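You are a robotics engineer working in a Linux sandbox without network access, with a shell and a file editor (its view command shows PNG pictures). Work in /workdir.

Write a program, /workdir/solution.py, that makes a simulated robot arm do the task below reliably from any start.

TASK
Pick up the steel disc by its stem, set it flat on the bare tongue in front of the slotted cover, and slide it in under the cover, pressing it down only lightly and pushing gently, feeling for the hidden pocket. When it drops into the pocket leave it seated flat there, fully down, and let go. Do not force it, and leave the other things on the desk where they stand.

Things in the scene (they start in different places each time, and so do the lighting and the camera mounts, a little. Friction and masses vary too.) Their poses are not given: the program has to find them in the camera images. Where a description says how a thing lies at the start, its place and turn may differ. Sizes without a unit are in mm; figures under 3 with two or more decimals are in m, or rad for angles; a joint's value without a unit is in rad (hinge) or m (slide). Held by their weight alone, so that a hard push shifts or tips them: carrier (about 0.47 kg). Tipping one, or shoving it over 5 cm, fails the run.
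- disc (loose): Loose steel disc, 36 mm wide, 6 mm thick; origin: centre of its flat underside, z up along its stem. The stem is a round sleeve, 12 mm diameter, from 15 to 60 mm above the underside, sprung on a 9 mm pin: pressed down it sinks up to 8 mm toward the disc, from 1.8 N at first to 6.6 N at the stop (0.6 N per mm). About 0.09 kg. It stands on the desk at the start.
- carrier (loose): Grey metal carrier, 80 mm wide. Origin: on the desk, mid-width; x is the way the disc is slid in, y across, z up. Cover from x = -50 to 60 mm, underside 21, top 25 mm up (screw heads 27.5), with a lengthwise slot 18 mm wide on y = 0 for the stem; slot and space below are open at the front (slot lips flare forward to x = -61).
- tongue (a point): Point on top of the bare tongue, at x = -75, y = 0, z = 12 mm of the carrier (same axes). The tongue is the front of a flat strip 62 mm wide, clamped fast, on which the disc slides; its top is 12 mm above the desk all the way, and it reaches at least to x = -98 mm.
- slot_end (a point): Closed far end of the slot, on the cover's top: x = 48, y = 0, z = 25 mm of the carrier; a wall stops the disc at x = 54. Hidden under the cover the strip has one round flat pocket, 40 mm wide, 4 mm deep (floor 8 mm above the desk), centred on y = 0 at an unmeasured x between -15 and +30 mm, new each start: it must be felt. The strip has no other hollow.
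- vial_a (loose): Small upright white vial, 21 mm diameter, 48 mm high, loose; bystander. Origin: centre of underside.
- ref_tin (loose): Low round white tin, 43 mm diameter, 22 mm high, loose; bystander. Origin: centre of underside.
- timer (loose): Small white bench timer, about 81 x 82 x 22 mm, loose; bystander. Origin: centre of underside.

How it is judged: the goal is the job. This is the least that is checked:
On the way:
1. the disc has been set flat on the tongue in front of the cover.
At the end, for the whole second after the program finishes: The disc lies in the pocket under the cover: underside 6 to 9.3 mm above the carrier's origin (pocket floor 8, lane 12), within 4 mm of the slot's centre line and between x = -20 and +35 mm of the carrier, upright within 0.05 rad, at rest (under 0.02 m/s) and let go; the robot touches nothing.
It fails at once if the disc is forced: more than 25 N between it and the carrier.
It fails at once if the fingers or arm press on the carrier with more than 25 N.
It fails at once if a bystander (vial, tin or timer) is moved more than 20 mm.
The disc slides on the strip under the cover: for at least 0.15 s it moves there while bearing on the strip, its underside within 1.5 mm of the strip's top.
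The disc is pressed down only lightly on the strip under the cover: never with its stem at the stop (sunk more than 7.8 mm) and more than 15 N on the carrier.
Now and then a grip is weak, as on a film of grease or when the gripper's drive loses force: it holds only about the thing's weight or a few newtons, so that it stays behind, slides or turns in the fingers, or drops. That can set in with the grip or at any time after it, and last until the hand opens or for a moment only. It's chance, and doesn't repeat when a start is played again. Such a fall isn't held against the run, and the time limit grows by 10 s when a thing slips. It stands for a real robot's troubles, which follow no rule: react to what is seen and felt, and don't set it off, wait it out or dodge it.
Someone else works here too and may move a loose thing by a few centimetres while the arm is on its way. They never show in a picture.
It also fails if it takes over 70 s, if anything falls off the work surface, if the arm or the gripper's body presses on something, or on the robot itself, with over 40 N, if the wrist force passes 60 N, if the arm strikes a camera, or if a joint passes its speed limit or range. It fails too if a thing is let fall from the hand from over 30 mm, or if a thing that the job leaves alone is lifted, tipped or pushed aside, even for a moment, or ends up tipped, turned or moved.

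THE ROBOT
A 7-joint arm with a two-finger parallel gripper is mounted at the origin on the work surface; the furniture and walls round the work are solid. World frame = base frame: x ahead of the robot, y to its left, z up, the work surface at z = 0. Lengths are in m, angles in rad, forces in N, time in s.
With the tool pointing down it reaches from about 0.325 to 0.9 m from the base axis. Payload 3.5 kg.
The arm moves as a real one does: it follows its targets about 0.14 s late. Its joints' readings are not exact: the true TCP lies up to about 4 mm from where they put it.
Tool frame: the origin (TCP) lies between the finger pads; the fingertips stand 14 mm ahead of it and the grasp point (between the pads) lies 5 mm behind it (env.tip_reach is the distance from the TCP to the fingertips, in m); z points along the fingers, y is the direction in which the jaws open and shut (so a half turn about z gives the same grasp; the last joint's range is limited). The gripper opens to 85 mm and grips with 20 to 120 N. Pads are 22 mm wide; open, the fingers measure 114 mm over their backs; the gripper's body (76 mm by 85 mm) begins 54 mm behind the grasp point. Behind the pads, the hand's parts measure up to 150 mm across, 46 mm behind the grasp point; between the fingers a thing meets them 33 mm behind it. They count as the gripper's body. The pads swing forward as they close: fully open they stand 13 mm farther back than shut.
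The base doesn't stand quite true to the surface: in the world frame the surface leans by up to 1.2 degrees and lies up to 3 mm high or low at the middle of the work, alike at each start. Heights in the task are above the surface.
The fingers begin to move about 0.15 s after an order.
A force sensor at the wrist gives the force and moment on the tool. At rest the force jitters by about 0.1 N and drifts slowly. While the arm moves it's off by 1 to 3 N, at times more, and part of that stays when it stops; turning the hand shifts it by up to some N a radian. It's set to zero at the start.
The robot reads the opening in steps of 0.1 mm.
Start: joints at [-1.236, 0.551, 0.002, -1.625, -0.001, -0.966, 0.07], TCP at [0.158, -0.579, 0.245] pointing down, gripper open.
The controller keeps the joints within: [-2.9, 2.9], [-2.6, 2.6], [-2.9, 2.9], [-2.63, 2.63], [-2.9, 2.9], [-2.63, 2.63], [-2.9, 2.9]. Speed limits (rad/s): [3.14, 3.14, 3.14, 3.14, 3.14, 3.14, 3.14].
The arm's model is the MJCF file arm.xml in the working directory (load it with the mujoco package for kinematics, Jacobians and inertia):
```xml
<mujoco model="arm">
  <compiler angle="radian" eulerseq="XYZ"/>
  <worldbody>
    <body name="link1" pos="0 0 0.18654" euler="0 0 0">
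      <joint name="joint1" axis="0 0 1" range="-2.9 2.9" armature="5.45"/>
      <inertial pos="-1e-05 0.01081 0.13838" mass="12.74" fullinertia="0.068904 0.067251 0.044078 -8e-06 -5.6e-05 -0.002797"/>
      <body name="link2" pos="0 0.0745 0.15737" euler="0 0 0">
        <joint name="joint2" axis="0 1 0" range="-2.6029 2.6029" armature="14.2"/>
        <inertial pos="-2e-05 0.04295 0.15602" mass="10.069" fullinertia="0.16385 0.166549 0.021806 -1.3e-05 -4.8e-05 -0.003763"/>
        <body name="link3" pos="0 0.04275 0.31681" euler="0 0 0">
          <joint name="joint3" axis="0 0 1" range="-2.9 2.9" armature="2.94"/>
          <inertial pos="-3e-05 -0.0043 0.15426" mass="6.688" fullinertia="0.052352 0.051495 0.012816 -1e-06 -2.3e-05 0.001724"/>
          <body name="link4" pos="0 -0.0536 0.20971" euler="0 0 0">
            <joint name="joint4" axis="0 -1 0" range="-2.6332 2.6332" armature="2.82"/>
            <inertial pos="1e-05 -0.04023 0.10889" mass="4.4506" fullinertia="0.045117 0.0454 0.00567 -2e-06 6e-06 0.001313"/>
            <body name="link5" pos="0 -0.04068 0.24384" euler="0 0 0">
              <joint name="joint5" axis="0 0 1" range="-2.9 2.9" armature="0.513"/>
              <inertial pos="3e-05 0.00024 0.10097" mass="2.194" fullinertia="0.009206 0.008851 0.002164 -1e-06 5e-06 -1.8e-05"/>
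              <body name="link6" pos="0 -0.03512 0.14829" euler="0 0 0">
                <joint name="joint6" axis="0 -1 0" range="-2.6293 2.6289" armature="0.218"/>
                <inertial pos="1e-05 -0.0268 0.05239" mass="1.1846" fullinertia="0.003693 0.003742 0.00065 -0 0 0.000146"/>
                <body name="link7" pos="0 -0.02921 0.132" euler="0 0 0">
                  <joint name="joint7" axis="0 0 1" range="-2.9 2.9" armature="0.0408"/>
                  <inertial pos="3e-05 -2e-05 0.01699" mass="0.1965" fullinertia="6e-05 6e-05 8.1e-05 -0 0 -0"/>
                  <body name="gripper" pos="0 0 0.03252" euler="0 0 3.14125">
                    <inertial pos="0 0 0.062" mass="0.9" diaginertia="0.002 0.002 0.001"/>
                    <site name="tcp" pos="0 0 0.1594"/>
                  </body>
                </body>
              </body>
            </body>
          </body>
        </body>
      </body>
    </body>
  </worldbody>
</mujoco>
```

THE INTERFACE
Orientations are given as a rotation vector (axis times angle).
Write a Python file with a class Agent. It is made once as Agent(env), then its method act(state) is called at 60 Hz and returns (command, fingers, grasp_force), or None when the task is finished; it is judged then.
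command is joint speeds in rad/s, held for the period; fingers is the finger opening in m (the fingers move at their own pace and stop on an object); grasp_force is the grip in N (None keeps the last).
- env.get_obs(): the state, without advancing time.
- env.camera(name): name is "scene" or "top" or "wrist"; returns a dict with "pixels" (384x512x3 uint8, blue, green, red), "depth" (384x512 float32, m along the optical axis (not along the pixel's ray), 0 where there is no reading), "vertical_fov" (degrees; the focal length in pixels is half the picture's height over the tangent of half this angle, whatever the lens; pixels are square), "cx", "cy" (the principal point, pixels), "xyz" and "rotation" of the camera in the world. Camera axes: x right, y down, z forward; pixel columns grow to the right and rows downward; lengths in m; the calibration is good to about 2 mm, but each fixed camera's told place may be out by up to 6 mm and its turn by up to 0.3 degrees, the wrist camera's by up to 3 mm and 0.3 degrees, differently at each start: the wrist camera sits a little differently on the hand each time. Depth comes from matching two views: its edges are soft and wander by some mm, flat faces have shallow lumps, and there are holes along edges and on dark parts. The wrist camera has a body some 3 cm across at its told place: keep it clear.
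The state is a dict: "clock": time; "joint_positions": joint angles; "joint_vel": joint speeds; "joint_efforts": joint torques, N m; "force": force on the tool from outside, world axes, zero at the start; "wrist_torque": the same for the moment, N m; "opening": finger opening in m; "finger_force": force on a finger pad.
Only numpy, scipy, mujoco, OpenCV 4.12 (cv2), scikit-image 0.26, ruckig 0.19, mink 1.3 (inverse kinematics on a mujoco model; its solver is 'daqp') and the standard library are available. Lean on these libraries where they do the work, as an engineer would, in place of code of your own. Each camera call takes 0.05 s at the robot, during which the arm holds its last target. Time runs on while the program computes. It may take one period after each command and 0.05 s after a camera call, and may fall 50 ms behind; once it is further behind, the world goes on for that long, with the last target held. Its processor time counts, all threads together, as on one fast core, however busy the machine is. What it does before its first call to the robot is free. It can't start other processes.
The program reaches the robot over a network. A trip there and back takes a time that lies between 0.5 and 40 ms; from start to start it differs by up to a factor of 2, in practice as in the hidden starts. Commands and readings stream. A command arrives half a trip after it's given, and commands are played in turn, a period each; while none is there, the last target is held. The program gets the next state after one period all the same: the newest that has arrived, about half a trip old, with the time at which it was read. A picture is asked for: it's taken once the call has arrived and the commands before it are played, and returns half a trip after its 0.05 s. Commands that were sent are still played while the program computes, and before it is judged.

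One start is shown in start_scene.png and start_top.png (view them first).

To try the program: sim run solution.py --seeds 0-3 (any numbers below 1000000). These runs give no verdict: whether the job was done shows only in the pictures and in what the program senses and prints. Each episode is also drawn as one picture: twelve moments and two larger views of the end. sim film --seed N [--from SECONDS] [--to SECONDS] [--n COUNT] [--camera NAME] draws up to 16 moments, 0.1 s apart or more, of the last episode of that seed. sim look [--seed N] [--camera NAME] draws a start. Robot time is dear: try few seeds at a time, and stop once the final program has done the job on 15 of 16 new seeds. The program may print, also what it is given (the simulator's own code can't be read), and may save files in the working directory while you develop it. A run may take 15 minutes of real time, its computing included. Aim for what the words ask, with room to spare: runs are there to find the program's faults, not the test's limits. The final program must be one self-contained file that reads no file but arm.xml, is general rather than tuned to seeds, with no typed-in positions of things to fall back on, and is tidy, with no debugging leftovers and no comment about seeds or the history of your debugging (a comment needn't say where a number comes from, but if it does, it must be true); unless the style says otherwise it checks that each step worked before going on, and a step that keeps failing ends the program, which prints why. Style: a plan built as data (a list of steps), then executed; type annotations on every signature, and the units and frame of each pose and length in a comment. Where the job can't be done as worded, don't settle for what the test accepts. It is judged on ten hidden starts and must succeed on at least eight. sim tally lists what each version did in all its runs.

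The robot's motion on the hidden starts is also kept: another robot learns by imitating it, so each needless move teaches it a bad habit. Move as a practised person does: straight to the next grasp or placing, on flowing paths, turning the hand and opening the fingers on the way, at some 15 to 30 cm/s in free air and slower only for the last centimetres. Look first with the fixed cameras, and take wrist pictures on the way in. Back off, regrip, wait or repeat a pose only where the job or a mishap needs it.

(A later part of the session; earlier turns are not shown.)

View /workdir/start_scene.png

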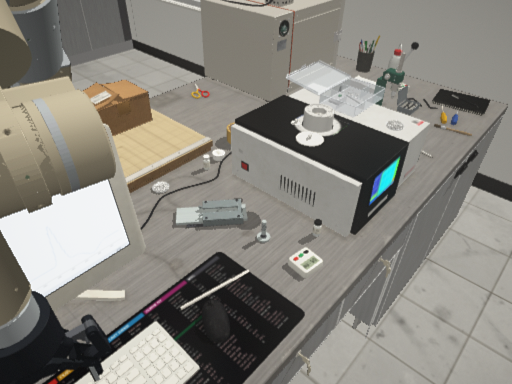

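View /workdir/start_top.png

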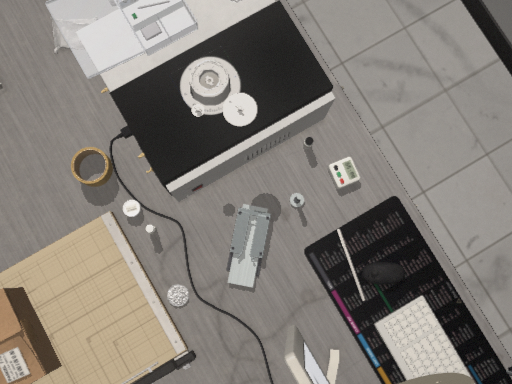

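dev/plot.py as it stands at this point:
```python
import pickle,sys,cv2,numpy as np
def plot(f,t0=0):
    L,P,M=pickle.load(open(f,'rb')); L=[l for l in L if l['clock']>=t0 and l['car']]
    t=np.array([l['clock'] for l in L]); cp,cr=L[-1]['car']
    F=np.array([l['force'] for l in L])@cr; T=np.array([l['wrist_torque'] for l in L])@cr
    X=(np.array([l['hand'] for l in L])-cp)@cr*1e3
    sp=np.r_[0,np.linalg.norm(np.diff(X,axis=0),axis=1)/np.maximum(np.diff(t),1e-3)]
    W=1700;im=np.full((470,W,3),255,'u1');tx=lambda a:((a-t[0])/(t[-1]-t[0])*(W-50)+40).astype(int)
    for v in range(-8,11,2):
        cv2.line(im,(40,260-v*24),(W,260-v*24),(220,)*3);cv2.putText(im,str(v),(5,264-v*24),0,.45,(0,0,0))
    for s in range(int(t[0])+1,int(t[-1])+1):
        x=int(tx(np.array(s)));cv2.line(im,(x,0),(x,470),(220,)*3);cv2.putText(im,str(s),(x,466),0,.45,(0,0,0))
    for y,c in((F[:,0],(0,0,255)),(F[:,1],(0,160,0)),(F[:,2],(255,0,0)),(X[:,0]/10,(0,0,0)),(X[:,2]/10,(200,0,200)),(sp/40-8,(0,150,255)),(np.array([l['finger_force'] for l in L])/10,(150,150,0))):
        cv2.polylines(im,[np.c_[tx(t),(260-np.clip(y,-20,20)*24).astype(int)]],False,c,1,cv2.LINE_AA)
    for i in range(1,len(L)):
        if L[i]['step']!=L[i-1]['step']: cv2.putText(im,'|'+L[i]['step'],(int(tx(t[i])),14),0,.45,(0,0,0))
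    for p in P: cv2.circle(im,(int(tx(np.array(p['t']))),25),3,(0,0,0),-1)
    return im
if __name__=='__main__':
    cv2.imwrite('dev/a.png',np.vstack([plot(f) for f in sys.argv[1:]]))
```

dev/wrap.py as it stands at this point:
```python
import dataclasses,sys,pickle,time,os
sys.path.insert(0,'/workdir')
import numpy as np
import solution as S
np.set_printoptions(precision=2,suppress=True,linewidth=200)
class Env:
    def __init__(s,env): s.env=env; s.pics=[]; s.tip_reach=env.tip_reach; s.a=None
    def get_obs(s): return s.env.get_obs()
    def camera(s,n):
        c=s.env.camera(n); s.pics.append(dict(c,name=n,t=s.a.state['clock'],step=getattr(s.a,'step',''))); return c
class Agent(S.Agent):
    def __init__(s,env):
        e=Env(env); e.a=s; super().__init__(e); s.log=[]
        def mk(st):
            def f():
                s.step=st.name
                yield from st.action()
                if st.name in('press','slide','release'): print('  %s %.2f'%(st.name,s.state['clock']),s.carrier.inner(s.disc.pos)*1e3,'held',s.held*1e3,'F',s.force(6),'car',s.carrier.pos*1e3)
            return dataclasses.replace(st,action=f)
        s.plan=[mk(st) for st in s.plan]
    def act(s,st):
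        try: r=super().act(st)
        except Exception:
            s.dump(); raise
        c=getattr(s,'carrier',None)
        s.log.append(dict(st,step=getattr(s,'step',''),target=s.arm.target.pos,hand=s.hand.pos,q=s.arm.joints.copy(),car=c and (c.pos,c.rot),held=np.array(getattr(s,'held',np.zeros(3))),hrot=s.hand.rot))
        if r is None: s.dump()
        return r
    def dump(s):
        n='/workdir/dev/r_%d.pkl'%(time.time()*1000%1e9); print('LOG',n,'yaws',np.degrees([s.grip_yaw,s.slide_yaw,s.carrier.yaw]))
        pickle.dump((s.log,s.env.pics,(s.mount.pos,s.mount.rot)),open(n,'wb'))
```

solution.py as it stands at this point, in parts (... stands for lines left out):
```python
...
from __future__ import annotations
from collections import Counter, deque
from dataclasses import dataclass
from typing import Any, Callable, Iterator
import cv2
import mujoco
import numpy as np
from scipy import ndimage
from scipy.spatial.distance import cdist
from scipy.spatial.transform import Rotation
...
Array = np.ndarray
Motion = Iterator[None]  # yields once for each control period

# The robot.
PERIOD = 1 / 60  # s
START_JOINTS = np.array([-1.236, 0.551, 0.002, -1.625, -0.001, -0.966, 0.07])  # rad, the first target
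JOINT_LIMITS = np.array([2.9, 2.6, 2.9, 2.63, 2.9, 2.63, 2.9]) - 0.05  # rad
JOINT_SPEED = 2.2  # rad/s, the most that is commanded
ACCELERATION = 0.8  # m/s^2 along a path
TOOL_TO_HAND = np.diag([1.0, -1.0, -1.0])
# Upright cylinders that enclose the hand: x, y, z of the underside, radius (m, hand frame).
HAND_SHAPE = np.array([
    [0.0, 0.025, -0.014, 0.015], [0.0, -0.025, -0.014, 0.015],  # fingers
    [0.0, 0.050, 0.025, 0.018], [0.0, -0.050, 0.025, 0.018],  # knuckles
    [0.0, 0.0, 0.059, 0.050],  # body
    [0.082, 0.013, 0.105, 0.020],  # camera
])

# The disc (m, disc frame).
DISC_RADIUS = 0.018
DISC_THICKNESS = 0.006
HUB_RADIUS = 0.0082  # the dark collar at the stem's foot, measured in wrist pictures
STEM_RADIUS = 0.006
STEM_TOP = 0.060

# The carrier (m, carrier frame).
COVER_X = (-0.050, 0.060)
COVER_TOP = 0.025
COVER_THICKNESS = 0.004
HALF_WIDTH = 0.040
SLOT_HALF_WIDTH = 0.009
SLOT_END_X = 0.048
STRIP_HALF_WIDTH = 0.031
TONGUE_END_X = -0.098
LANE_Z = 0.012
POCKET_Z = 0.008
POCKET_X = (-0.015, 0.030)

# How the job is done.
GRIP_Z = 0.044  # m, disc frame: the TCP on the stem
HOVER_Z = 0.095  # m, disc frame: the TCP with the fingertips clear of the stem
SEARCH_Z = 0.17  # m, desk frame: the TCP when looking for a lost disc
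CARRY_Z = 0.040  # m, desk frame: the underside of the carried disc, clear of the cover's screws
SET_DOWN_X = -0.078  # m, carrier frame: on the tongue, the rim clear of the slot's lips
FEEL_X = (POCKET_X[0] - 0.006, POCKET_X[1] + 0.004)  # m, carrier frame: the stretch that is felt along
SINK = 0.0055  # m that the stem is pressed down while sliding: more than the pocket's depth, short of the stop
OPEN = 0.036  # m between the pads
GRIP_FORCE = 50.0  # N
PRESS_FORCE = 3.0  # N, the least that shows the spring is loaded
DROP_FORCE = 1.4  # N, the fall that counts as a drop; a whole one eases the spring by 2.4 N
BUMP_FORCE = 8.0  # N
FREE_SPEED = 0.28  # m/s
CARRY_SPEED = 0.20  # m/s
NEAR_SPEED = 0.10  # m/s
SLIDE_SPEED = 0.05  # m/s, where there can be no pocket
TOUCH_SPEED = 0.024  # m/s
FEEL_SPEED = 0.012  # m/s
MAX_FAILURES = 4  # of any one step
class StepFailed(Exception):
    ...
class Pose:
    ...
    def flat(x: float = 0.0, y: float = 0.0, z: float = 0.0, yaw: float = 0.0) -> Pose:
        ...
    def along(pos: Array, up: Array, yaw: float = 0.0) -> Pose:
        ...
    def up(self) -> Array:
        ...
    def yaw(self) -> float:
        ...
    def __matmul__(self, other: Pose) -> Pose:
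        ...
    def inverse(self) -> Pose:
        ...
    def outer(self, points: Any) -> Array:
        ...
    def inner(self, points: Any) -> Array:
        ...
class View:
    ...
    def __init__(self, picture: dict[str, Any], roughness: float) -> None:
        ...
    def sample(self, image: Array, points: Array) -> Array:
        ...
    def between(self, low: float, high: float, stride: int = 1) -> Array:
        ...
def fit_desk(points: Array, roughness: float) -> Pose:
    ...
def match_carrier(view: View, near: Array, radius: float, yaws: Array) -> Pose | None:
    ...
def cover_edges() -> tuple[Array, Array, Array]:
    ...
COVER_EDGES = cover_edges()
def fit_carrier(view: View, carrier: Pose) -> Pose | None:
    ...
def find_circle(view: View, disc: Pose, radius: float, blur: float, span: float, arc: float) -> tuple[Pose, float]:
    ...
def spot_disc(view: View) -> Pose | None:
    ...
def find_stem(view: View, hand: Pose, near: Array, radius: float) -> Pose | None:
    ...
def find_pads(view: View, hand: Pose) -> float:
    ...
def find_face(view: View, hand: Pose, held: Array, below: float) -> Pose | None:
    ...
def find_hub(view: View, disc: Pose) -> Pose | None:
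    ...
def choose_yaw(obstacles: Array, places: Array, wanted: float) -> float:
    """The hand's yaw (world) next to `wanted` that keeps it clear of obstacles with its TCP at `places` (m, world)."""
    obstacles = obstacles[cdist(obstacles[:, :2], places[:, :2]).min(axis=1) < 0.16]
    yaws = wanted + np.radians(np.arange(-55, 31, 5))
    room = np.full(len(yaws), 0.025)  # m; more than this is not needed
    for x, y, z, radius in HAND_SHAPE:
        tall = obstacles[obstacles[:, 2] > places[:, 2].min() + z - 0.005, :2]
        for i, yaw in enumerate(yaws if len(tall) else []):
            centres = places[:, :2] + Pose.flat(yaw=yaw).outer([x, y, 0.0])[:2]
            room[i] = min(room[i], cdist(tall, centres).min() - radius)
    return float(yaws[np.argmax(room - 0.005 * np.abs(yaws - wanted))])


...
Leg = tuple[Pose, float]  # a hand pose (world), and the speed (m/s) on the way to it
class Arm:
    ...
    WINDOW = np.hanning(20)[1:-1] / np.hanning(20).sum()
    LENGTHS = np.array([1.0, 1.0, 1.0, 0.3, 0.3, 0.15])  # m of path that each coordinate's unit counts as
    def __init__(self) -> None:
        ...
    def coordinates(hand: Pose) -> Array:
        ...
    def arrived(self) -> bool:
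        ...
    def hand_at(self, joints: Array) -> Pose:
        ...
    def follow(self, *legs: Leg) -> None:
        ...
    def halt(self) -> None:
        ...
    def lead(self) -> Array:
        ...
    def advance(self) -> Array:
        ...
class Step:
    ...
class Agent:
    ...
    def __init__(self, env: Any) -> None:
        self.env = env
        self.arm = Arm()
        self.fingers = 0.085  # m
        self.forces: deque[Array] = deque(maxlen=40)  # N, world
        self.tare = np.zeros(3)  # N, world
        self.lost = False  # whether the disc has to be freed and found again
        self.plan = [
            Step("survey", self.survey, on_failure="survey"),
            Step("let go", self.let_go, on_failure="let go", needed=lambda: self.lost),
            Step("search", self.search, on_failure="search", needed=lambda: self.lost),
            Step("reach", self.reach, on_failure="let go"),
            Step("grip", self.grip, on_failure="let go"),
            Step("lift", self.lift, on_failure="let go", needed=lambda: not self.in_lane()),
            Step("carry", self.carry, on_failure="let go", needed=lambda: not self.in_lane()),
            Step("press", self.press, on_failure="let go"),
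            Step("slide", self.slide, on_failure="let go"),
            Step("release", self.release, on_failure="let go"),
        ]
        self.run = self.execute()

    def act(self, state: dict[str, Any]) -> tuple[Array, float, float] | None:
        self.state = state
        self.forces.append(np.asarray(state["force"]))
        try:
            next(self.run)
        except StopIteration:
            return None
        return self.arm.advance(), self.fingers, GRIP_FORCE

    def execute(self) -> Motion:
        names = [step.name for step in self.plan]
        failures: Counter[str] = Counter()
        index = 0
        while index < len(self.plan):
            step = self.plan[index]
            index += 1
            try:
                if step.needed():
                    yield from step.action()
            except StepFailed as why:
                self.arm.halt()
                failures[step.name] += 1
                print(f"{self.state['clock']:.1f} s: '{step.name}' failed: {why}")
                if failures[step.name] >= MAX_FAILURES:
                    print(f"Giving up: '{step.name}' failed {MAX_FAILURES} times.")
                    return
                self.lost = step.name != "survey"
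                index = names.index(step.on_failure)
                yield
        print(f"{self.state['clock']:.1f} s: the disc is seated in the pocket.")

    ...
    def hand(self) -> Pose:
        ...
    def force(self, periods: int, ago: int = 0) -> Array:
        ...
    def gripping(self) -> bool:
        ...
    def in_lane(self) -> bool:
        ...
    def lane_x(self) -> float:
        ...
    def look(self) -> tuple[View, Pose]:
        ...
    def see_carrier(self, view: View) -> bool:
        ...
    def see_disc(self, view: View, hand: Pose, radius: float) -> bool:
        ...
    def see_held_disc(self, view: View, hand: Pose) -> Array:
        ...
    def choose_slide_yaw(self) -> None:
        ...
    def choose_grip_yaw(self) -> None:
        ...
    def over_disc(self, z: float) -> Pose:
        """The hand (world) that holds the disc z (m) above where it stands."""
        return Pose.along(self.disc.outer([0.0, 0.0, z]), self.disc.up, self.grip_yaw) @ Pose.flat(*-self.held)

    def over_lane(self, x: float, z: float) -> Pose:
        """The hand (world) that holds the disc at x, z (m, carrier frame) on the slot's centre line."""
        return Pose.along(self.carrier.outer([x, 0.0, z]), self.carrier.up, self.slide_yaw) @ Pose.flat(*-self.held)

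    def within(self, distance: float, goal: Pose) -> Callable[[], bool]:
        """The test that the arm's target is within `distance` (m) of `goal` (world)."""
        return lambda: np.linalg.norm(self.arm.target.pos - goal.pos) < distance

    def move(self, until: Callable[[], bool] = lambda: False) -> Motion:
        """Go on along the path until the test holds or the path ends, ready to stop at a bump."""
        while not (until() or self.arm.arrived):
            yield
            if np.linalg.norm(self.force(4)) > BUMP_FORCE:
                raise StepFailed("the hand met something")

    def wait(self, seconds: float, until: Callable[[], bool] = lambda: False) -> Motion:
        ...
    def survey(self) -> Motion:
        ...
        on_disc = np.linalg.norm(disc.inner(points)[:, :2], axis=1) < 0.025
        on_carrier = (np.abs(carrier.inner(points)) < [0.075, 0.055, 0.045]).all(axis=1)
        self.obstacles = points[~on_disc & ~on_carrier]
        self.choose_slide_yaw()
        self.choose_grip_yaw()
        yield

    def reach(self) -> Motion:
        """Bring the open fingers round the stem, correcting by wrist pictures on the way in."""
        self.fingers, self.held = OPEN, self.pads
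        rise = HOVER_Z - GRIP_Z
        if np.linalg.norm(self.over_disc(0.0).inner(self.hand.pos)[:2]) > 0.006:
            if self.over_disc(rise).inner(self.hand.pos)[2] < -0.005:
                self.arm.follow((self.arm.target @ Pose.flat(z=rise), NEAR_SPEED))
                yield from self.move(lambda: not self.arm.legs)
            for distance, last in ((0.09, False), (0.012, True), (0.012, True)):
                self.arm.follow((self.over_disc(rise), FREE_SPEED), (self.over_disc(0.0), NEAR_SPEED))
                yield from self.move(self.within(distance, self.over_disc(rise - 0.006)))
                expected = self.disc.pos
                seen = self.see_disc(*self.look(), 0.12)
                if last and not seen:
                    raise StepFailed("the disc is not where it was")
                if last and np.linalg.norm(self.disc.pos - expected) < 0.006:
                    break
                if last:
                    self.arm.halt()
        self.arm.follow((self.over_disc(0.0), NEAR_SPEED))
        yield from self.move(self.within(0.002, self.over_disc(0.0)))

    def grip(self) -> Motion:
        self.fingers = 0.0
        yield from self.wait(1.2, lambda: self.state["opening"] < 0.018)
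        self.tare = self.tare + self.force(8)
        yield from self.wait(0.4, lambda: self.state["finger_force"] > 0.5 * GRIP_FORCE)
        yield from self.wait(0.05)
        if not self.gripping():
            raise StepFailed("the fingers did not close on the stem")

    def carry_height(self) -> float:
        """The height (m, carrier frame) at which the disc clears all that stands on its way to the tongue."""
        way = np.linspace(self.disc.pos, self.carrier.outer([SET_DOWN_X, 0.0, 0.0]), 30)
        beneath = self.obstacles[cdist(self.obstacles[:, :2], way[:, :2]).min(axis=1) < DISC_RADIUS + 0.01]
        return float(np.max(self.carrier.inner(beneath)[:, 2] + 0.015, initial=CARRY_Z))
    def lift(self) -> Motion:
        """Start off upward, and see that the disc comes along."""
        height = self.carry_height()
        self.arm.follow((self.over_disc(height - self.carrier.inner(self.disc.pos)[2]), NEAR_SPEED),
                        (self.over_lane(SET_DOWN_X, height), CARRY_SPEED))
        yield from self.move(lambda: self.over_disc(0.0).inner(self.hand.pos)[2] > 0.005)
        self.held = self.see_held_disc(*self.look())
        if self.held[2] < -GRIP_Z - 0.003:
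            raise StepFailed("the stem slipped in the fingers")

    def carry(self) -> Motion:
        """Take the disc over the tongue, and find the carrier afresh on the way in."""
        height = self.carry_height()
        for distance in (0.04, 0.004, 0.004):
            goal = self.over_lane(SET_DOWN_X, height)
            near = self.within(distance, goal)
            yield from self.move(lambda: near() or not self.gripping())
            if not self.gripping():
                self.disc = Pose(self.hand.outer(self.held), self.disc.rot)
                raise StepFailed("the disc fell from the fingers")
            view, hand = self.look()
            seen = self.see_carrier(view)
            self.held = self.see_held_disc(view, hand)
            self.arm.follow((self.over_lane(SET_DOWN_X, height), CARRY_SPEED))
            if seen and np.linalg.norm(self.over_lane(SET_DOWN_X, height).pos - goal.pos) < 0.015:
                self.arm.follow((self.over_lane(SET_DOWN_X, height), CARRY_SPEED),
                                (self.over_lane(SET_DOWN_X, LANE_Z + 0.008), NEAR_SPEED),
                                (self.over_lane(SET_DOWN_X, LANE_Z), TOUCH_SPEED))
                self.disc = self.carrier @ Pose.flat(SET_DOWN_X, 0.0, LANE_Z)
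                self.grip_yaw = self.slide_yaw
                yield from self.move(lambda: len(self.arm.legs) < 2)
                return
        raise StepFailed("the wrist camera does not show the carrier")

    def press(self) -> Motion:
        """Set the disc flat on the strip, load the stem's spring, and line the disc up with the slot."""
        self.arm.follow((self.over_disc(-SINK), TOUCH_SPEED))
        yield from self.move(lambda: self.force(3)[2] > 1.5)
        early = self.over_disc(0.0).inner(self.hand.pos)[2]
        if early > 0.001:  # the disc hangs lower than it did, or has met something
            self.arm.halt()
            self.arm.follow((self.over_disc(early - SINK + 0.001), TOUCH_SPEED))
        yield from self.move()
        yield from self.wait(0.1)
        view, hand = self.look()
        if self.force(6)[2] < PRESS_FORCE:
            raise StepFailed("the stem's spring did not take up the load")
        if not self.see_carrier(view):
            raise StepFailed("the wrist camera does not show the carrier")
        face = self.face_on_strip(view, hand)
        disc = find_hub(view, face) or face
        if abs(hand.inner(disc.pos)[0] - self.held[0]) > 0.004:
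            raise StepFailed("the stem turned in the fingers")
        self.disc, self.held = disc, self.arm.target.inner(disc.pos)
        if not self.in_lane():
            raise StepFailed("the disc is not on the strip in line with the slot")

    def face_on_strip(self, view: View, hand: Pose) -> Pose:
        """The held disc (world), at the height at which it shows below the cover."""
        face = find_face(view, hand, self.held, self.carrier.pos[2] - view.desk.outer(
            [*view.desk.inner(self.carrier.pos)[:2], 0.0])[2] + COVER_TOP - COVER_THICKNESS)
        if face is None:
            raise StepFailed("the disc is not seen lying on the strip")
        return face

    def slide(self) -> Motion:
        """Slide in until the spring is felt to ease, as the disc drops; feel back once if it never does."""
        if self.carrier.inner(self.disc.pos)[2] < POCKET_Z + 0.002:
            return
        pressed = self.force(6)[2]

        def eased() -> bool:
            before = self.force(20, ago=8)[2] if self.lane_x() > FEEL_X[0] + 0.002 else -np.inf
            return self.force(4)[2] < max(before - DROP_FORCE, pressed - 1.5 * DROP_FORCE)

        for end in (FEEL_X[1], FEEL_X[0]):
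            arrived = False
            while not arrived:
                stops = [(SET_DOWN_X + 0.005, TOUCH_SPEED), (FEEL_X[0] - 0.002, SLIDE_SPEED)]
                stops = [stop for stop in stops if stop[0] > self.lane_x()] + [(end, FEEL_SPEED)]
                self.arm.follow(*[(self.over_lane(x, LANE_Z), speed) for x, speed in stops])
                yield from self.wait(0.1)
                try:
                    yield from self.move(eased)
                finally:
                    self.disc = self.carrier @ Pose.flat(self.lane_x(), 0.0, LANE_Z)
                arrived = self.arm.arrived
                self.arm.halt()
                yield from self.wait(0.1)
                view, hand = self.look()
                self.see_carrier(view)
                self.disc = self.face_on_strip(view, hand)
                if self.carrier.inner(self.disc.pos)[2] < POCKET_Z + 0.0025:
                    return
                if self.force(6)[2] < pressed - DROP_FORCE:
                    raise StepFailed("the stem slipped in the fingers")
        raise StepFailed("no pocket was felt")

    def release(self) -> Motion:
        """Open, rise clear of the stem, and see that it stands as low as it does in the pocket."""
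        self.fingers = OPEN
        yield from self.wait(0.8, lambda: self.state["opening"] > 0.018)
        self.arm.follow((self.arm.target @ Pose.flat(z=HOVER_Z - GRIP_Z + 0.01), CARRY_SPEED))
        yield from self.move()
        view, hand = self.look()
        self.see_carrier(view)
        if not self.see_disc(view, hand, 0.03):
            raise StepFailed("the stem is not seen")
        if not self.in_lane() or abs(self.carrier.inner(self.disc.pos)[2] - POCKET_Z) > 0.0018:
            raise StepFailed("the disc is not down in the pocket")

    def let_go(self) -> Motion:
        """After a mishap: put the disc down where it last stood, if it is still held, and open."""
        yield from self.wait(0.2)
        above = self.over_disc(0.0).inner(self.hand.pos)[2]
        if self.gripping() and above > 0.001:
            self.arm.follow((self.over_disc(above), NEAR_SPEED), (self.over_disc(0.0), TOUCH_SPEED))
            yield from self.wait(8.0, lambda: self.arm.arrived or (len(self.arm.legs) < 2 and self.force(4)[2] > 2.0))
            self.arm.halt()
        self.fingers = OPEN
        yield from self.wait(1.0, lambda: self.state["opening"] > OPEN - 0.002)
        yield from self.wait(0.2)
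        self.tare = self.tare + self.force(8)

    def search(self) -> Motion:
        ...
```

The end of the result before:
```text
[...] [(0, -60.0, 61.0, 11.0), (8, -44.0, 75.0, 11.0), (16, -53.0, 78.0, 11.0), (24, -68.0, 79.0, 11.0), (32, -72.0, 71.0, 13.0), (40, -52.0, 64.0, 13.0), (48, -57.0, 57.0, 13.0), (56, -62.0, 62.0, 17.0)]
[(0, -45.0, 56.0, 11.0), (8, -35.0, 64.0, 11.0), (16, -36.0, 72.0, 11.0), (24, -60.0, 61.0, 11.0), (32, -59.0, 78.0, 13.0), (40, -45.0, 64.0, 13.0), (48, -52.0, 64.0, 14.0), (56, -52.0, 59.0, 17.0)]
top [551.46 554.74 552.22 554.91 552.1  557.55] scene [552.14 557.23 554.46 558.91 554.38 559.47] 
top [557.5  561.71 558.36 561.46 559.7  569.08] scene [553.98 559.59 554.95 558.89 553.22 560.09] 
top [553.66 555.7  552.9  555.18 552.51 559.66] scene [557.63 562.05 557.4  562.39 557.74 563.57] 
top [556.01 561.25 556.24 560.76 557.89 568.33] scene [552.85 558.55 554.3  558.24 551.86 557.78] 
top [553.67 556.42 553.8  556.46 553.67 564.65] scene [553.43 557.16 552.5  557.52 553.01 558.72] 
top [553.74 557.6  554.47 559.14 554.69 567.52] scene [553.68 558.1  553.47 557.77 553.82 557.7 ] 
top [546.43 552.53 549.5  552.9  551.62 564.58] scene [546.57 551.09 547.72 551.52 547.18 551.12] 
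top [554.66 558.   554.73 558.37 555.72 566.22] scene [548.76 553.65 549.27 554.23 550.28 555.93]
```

```bash
cd /workdir; python - <<'E'
s=open('solution.py').read()
def rep(a,b):
    global s
    assert s.count(a)==1,a
    s=s.replace(a,b)
def block(a,b,new):
    global s
    i=s.index(a);j=s.index(b,i);s=s[:i]+new+s[j:]
block("    [0.0, 0.025, -0.014","    [0.082",'''    [0.0, 0.025, -0.014, 0.015], [0.0, -0.025, -0.014, 0.015],  # fingertips
    [0.0, 0.038, 0.0, 0.015], [0.0, -0.038, 0.0, 0.015],  # fingers
    [0.0, 0.055, 0.015, 0.017], [0.0, -0.055, 0.015, 0.017],  # knuckles
    [0.0, 0.0, 0.059, 0.044],  # body
''')
rep("    yaws = wanted + np.radians(np.arange(-55, 31, 5))\n","    yaws = wanted + np.radians(np.arange(-150, 151, 5))\n    yaws = yaws[(yaws > HAND_YAWS[0]) & (yaws < HAND_YAWS[1])]\n")
rep("TOOL_TO_HAND =","HAND_YAWS = (-2.6, 0.6)  # rad, world: well within the last joint's range ahead of the robot\nTOOL_TO_HAND =")
rep("HOVER_Z = 0.095","HOVER_Z = 0.105")
rep("SINK = 0.0055","AIM_X = (-0.028, -0.008, 0.011)  # m, carrier frame: where the slide is aimed afresh by a wrist picture\nSINK = 0.0055")
rep("        self.tare = np.zeros(3)","        self.track: deque[Pose] = deque(maxlen=15)  # world: where the hand has just been\n        self.tare = np.zeros(3)")
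rep("""        self.forces.append(np.asarray(state["force"]))
""","""        self.forces.append(np.asarray(state["force"]))
        self.track.append(self.hand)
""")
rep('''                raise StepFailed("the hand met something")''','''                self.arm.halt()
                self.arm.follow((self.track[0], NEAR_SPEED))
                yield from self.wait(1.5, lambda: self.arm.arrived)
                raise StepFailed("the hand met something")''')
rep("ready to stop at a bump","and back off from a bump")
block("    def reach(","    def grip(",'''    def reach(self) -> Motion:
        """Bring the open fingers round the stem, correcting by wrist pictures on the way in."""
        self.fingers, self.held = OPEN, self.pads
        if self.aside_of(self.over_disc(0.0)) > 0.006 or self.above(self.over_disc(0.0)) > 0.02:
            yield from self.close_in()
        self.arm.follow((self.over_disc(0.0), NEAR_SPEED))
        yield from self.move(self.within(0.002, self.over_disc(0.0)))

    def close_in(self) -> Motion:
        """Come over the stem and start down, until a picture from there finds it where it is expected."""
        rise = HOVER_Z - GRIP_Z
        climb = -self.above(self.over_disc(rise))
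        if climb > 0.01:
            self.arm.follow((self.arm.target @ Pose.flat(z=climb), NEAR_SPEED))
            yield from self.move(lambda: not self.arm.legs)
        elif self.aside_of(self.over_disc(rise)) > 0.1:
            self.arm.follow((self.over_disc(rise), FREE_SPEED))
            yield from self.move(self.within(0.08, self.over_disc(rise)))
            self.see_disc(*self.look(), 0.08)
        for _ in range(3):
            self.arm.follow((self.over_disc(rise), FREE_SPEED), (self.over_disc(0.0), NEAR_SPEED))
            yield from self.move(self.within(0.004, self.over_disc(rise - 0.014)))
            expected = self.disc.pos
            if self.see_disc(*self.look(), 0.1) and np.linalg.norm(self.disc.pos - expected) < 0.01:
                return
            self.arm.halt()
            self.arm.follow((self.over_disc(rise), NEAR_SPEED))
            yield from self.move(lambda: not self.arm.legs)
        raise StepFailed("the disc is not where it was")

''')
rep('''    def within(self''','''    def above(self, goal: Pose) -> float:
        """How far (m) the hand is above `goal` (world)."""
        return float(goal.inner(self.hand.pos)[2])

    def aside_of(self, goal: Pose) -> float:
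        """How far (m) the hand is to the side of `goal` (world)."""
        return float(np.linalg.norm(goal.inner(self.hand.pos)[:2]))

    def within(self''')
s=s.replace("self.over_disc(0.0).inner(self.hand.pos)[2]","self.above(self.over_disc(0.0))")
block("    def carry(","    def let_go(",'''    def carry(self) -> Motion:
        """Take the disc over the tongue, finding the carrier afresh on the way in, and start down."""
        height = self.carry_height()
        for distance in (0.04, 0.02, 0.002):
            near = self.within(distance, self.over_lane(SET_DOWN_X, height))
            yield from self.move(lambda: near() or not self.gripping())
            if not self.gripping():
                self.disc = Pose(self.hand.outer(self.held), self.disc.rot)
                raise StepFailed("the disc fell from the fingers")
            view, hand = self.look()
            expected = self.carrier.pos
            seen = self.see_carrier(view) and np.linalg.norm(self.carrier.pos - expected) < 0.015
            if seen:
                self.disc, self.grip_yaw = self.carrier @ Pose.flat(SET_DOWN_X, 0.0, LANE_Z), self.slide_yaw
            self.held = self.see_held_disc(view, hand)
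            over = (self.over_lane(SET_DOWN_X, height), CARRY_SPEED)
            if seen:
                self.arm.follow(over, (self.over_disc(0.008), NEAR_SPEED), (self.over_disc(0.0), TOUCH_SPEED))
                yield from self.move(lambda: len(self.arm.legs) < 2)
                return
            self.arm.follow(over)
        raise StepFailed("the wrist camera does not show the carrier")

    def press(self) -> Motion:
        """Set the disc flat on the strip, load the stem's spring, and see where the disc lies."""
        self.arm.follow((self.over_disc(-SINK), TOUCH_SPEED))
        yield from self.move(lambda: self.force(3)[2] > 1.5 and self.above(self.over_disc(0.0)) < 0.008)
        early = self.above(self.over_disc(0.0))
        if early > 0.001:  # the disc hangs lower than it did, or has met something
            self.arm.halt()
            self.arm.follow((self.over_disc(early - SINK + 0.001), TOUCH_SPEED))
        yield from self.move()
        yield from self.wait(0.08)
        view, hand = self.look()
        if self.force(5)[2] < PRESS_FORCE:
            raise StepFailed("the stem's spring did not take up the load")
        if not self.see_carrier(view):
            raise StepFailed("the wrist camera does not show the carrier")
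        face = self.face_on_strip(view, hand) or hand @ Pose.flat(*self.held + [0.0, 0.0, SINK])
        disc = find_hub(view, face) or face
        if abs(hand.inner(disc.pos)[0] - self.held[0]) > 0.004:
            raise StepFailed("the stem turned in the fingers")
        self.disc, self.held = disc, self.arm.target.inner(disc.pos)
        if not self.in_lane():
            raise StepFailed("the disc is not on the strip in line with the slot")

    def face_on_strip(self, view: View, hand: Pose) -> Pose | None:
        """The held disc (world), at the height at which its face shows below the cover."""
        return find_face(view, hand, self.held, view.desk.inner(self.carrier.outer([0.0, 0.0, COVER_UNDERSIDE]))[2])

    def sweep(self, end: float, until: Callable[[], bool]) -> Motion:
        """Slide along the slot's centre line toward x = `end` (m, carrier frame) until the test holds."""
        for aim in [x for x in AIM_X if self.lane_x() + 0.002 < x < end] + [np.inf]:
            ahead = self.carrier.inner(self.arm.trail[-1][:3] + self.arm.target.rot @ self.held)[0] + 0.005
            stops = sorted(x for x in (ahead, FEEL_X[0] - 0.002) if ahead <= x < end) + [end]
            self.arm.follow(*[(self.over_lane(x, LANE_Z), SLIDE_SPEED if x < FEEL_X[0] < end else FEEL_SPEED)
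                              for x in stops])
            yield from self.move(lambda: until() or self.lane_x() > aim)
            if until() or self.arm.arrived:
                return
            self.see_carrier(self.look()[0])

    def slide(self) -> Motion:
        """Slide in until the spring is felt to ease, as the disc drops; feel back once if it never does."""
        if self.carrier.inner(self.disc.pos)[2] < POCKET_Z + 0.0015:
            return
        pressed = self.force(5)[2]

        def eased() -> bool:
            before = self.force(20, ago=8)[2] if self.lane_x() > FEEL_X[0] + 0.002 else -np.inf
            return self.force(4)[2] < max(min(before, pressed + 0.5) - DROP_FORCE, pressed - 1.5 * DROP_FORCE)

        ends = [FEEL_X[1], FEEL_X[0]]
        while ends:
            try:
                yield from self.sweep(ends[0], eased)
            finally:
                self.disc = self.carrier @ Pose.flat(self.lane_x(), 0.0, LANE_Z)
            if self.arm.arrived:
                ends.pop(0)
            self.arm.halt()
            yield from self.wait(0.1)
            view, hand = self.look()
            self.see_carrier(view)
            face = self.face_on_strip(view, hand)
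            slack = self.force(6)[2] < pressed - DROP_FORCE
            if self.carrier.inner(face.pos)[2] < POCKET_Z + 0.0025 if face else slack:
                return
            if slack:
                raise StepFailed("the stem slipped in the fingers")
            yield from self.wait(0.3)
        raise StepFailed("no pocket was felt")

    def release(self) -> Motion:
        """Open, rise clear of the stem, and see that it stands as low as it does in the pocket."""
        self.fingers = OPEN
        yield from self.wait(0.8, lambda: self.state["opening"] > 0.014)
        self.arm.follow((self.arm.target @ Pose.flat(z=HOVER_Z - GRIP_Z), CARRY_SPEED))
        yield from self.move()
        view, hand = self.look()
        self.see_carrier(view)
        if not self.see_disc(view, hand, 0.03):
            raise StepFailed("the stem is not seen")
        if not self.in_lane() or abs(self.carrier.inner(self.disc.pos)[2] - POCKET_Z) > 0.0015:
            raise StepFailed("the disc is not down in the pocket")

''')
rep("COVER_THICKNESS = 0.004\n","COVER_UNDERSIDE = 0.021\nCOVER_THICKNESS = COVER_TOP - COVER_UNDERSIDE\n")
open('solution.py','w').write(s)
w=open('dev/wrap.py').read()
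w=w.replace("    def act(s,st):","""    def see_carrier(s,v):
        r=super().see_carrier(v)
        if s.step=='slide':
            h=v.camera@s.mount.inverse();f=s.face_on_strip(v,h);k=f and S.find_hub(v,f)
            print('    aim',r,s.carrier.inner(h.outer(s.held))*1e3,f and s.carrier.inner(f.pos)[2].round(4),k and s.carrier.inner(k.pos)*1e3)
        elif not r: print('    carrier unseen in',s.step)
        return r
    def see_disc(s,*a):
        r=super().see_disc(*a)
        if not r: print('    disc unseen in',s.step,s.state['clock'])
        return r
    def act(s,st):""")
open('dev/wrap.py','w').write(w)
E
mv dev/r_*.pkl dev/old; sim run dev/wrap.py --seeds 5,7,8,9; python dev/plot.py dev/r_*.pkl
```

View /workdir/dev/a.png

```text
seed 5: stopped at 3.88 s: the arm or the gripper's body pressed on something with over 40 N (gripper body on calorimeter_c3) (3.88 s, 0.28 s of it while the program computed)
  peaks (forces smoothed over 0.04 s; joint_speed as a share of its limit): {'wrist_N': 40.81, 'joint_speed': 0.53}
seed 7: ran (32.91 s, 0.25 s of it while the program computed)
  peaks (forces smoothed over 0.04 s; joint_speed as a share of its limit): {'wrist_N': 2.46, 'joint_speed': 0.27}
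  printed:
        disc unseen in reach 2.45
        carrier unseen in carry
        carrier unseen in carry
        carrier unseen in carry
    6.3 s: 'carry' failed: the wrist camera does not show the carrier
        carrier unseen in search
        carrier unseen in carry
        carrier unseen in carry
        carrier unseen in carry
    14.7 s: 'carry' failed: the wrist camera does not show the carrier
        carrier unseen in search
        carrier unseen in carry
        carrier unseen in carry
        carrier unseen in carry
    23.1 s: 'carry' failed: the wrist camera does not show the carrier
        carrier unseen in search
        carrier unseen in carry
        carrier unseen in carry
        carrier unseen in carry
    31.5 s: 'carry' failed: the wrist camera does not show the carrier
    Giving up: 'carry' failed 4 times.
    LOG /workdir/dev/r_214041380.pkl yaws [-116. -116.    4.]
seed 8: ran (15.05 s, 0.27 s of it while the program computed)
  peaks (forces smoothed over 0.04 s; joint_speed as a share of its limit): {'wrist_N': 4.74, 'joint_speed': 0.16}; upsets: ['disc was moved 16 mm at 2.4 s']
  printed:
      press 7.00 [-77.52  -1.42  11.95] held [ -0.16   2.39 -38.72] F [0.28 0.11 4.8 ] car [491.33 -51.97   0.68]
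        aim True [-26.7    0.59  11.72] 0.0119 [-27.47   1.05  11.92]
        aim True [-7.6   0.07 11.91] 0.012 [-8.5   0.58 11.97]
        aim True [11.16 -0.06 11.98] 0.012 [10.27  0.51 12.02]
        aim True [24.15 -0.02 11.58] 0.0079 [23.09  0.55  7.92]
      slide 12.58 [23.08  0.23 11.84] held [ -0.16   2.39 -38.72] F [-1.1   0.04  2.6 ] car [491.29 -53.89   0.87]
      release 13.67 [24.71 -0.18  7.89] held [ -0.16   2.39 -38.72] F [0.13 0.18 1.32] car [491.48 -54.43   0.58]
    13.7 s: the disc is seated in the pocket.
    LOG /workdir/dev/r_214030739.pkl yaws [2.   2.   4.38]
seed 9: ran (14.72 s, 0.24 s of it while the program computed)
  peaks (forces smoothed over 0.04 s; joint_speed as a share of its limit): {'wrist_N': 4.66, 'joint_speed': 0.17}; upsets: ['disc was moved 22 mm at 2.5 s']
  printed:
      press 7.21 [-77.71  -2.63  11.97] held [ -0.49  -0.09 -38.99] F [ 0.04 -0.46  4.23] car [499.78 -79.4    2.17]
        aim True [-26.29   0.87  11.98] 0.0121 [-27.     1.58  12.12]
        aim True [-7.68  0.04 11.95] 0.0121 [-8.43  0.67 12.06]
        aim True [11.44 -0.01 11.93] 0.0118 [10.7   0.62 11.77]
        aim True [17.29 -0.03 11.94] 0.0082 [16.42  0.6   8.17]
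      slide 12.25 [15.97  0.11 12.15] held [ -0.49  -0.09 -38.99] F [-0.8  -0.16  2.11] car [499.74 -81.35   1.79]
      release 13.34 [18.3   0.42  7.69] held [ -0.49  -0.09 -38.99] F [ 0.19 -0.79  1.48] car [499.94 -81.98   1.88]
    13.3 s: the disc is seated in the pocket.
    LOG /workdir/dev/r_214030413.pkl yaws [4.   4.   4.29]
seed 5 drawn, picture: /workdir/pics/film_20_5.png
seed 7 drawn, picture: /workdir/pics/film_20_7.png
seed 8 drawn, picture: /workdir/pics/film_20_8.png
seed 9 drawn, picture: /workdir/pics/film_20_9.png
4 run
```

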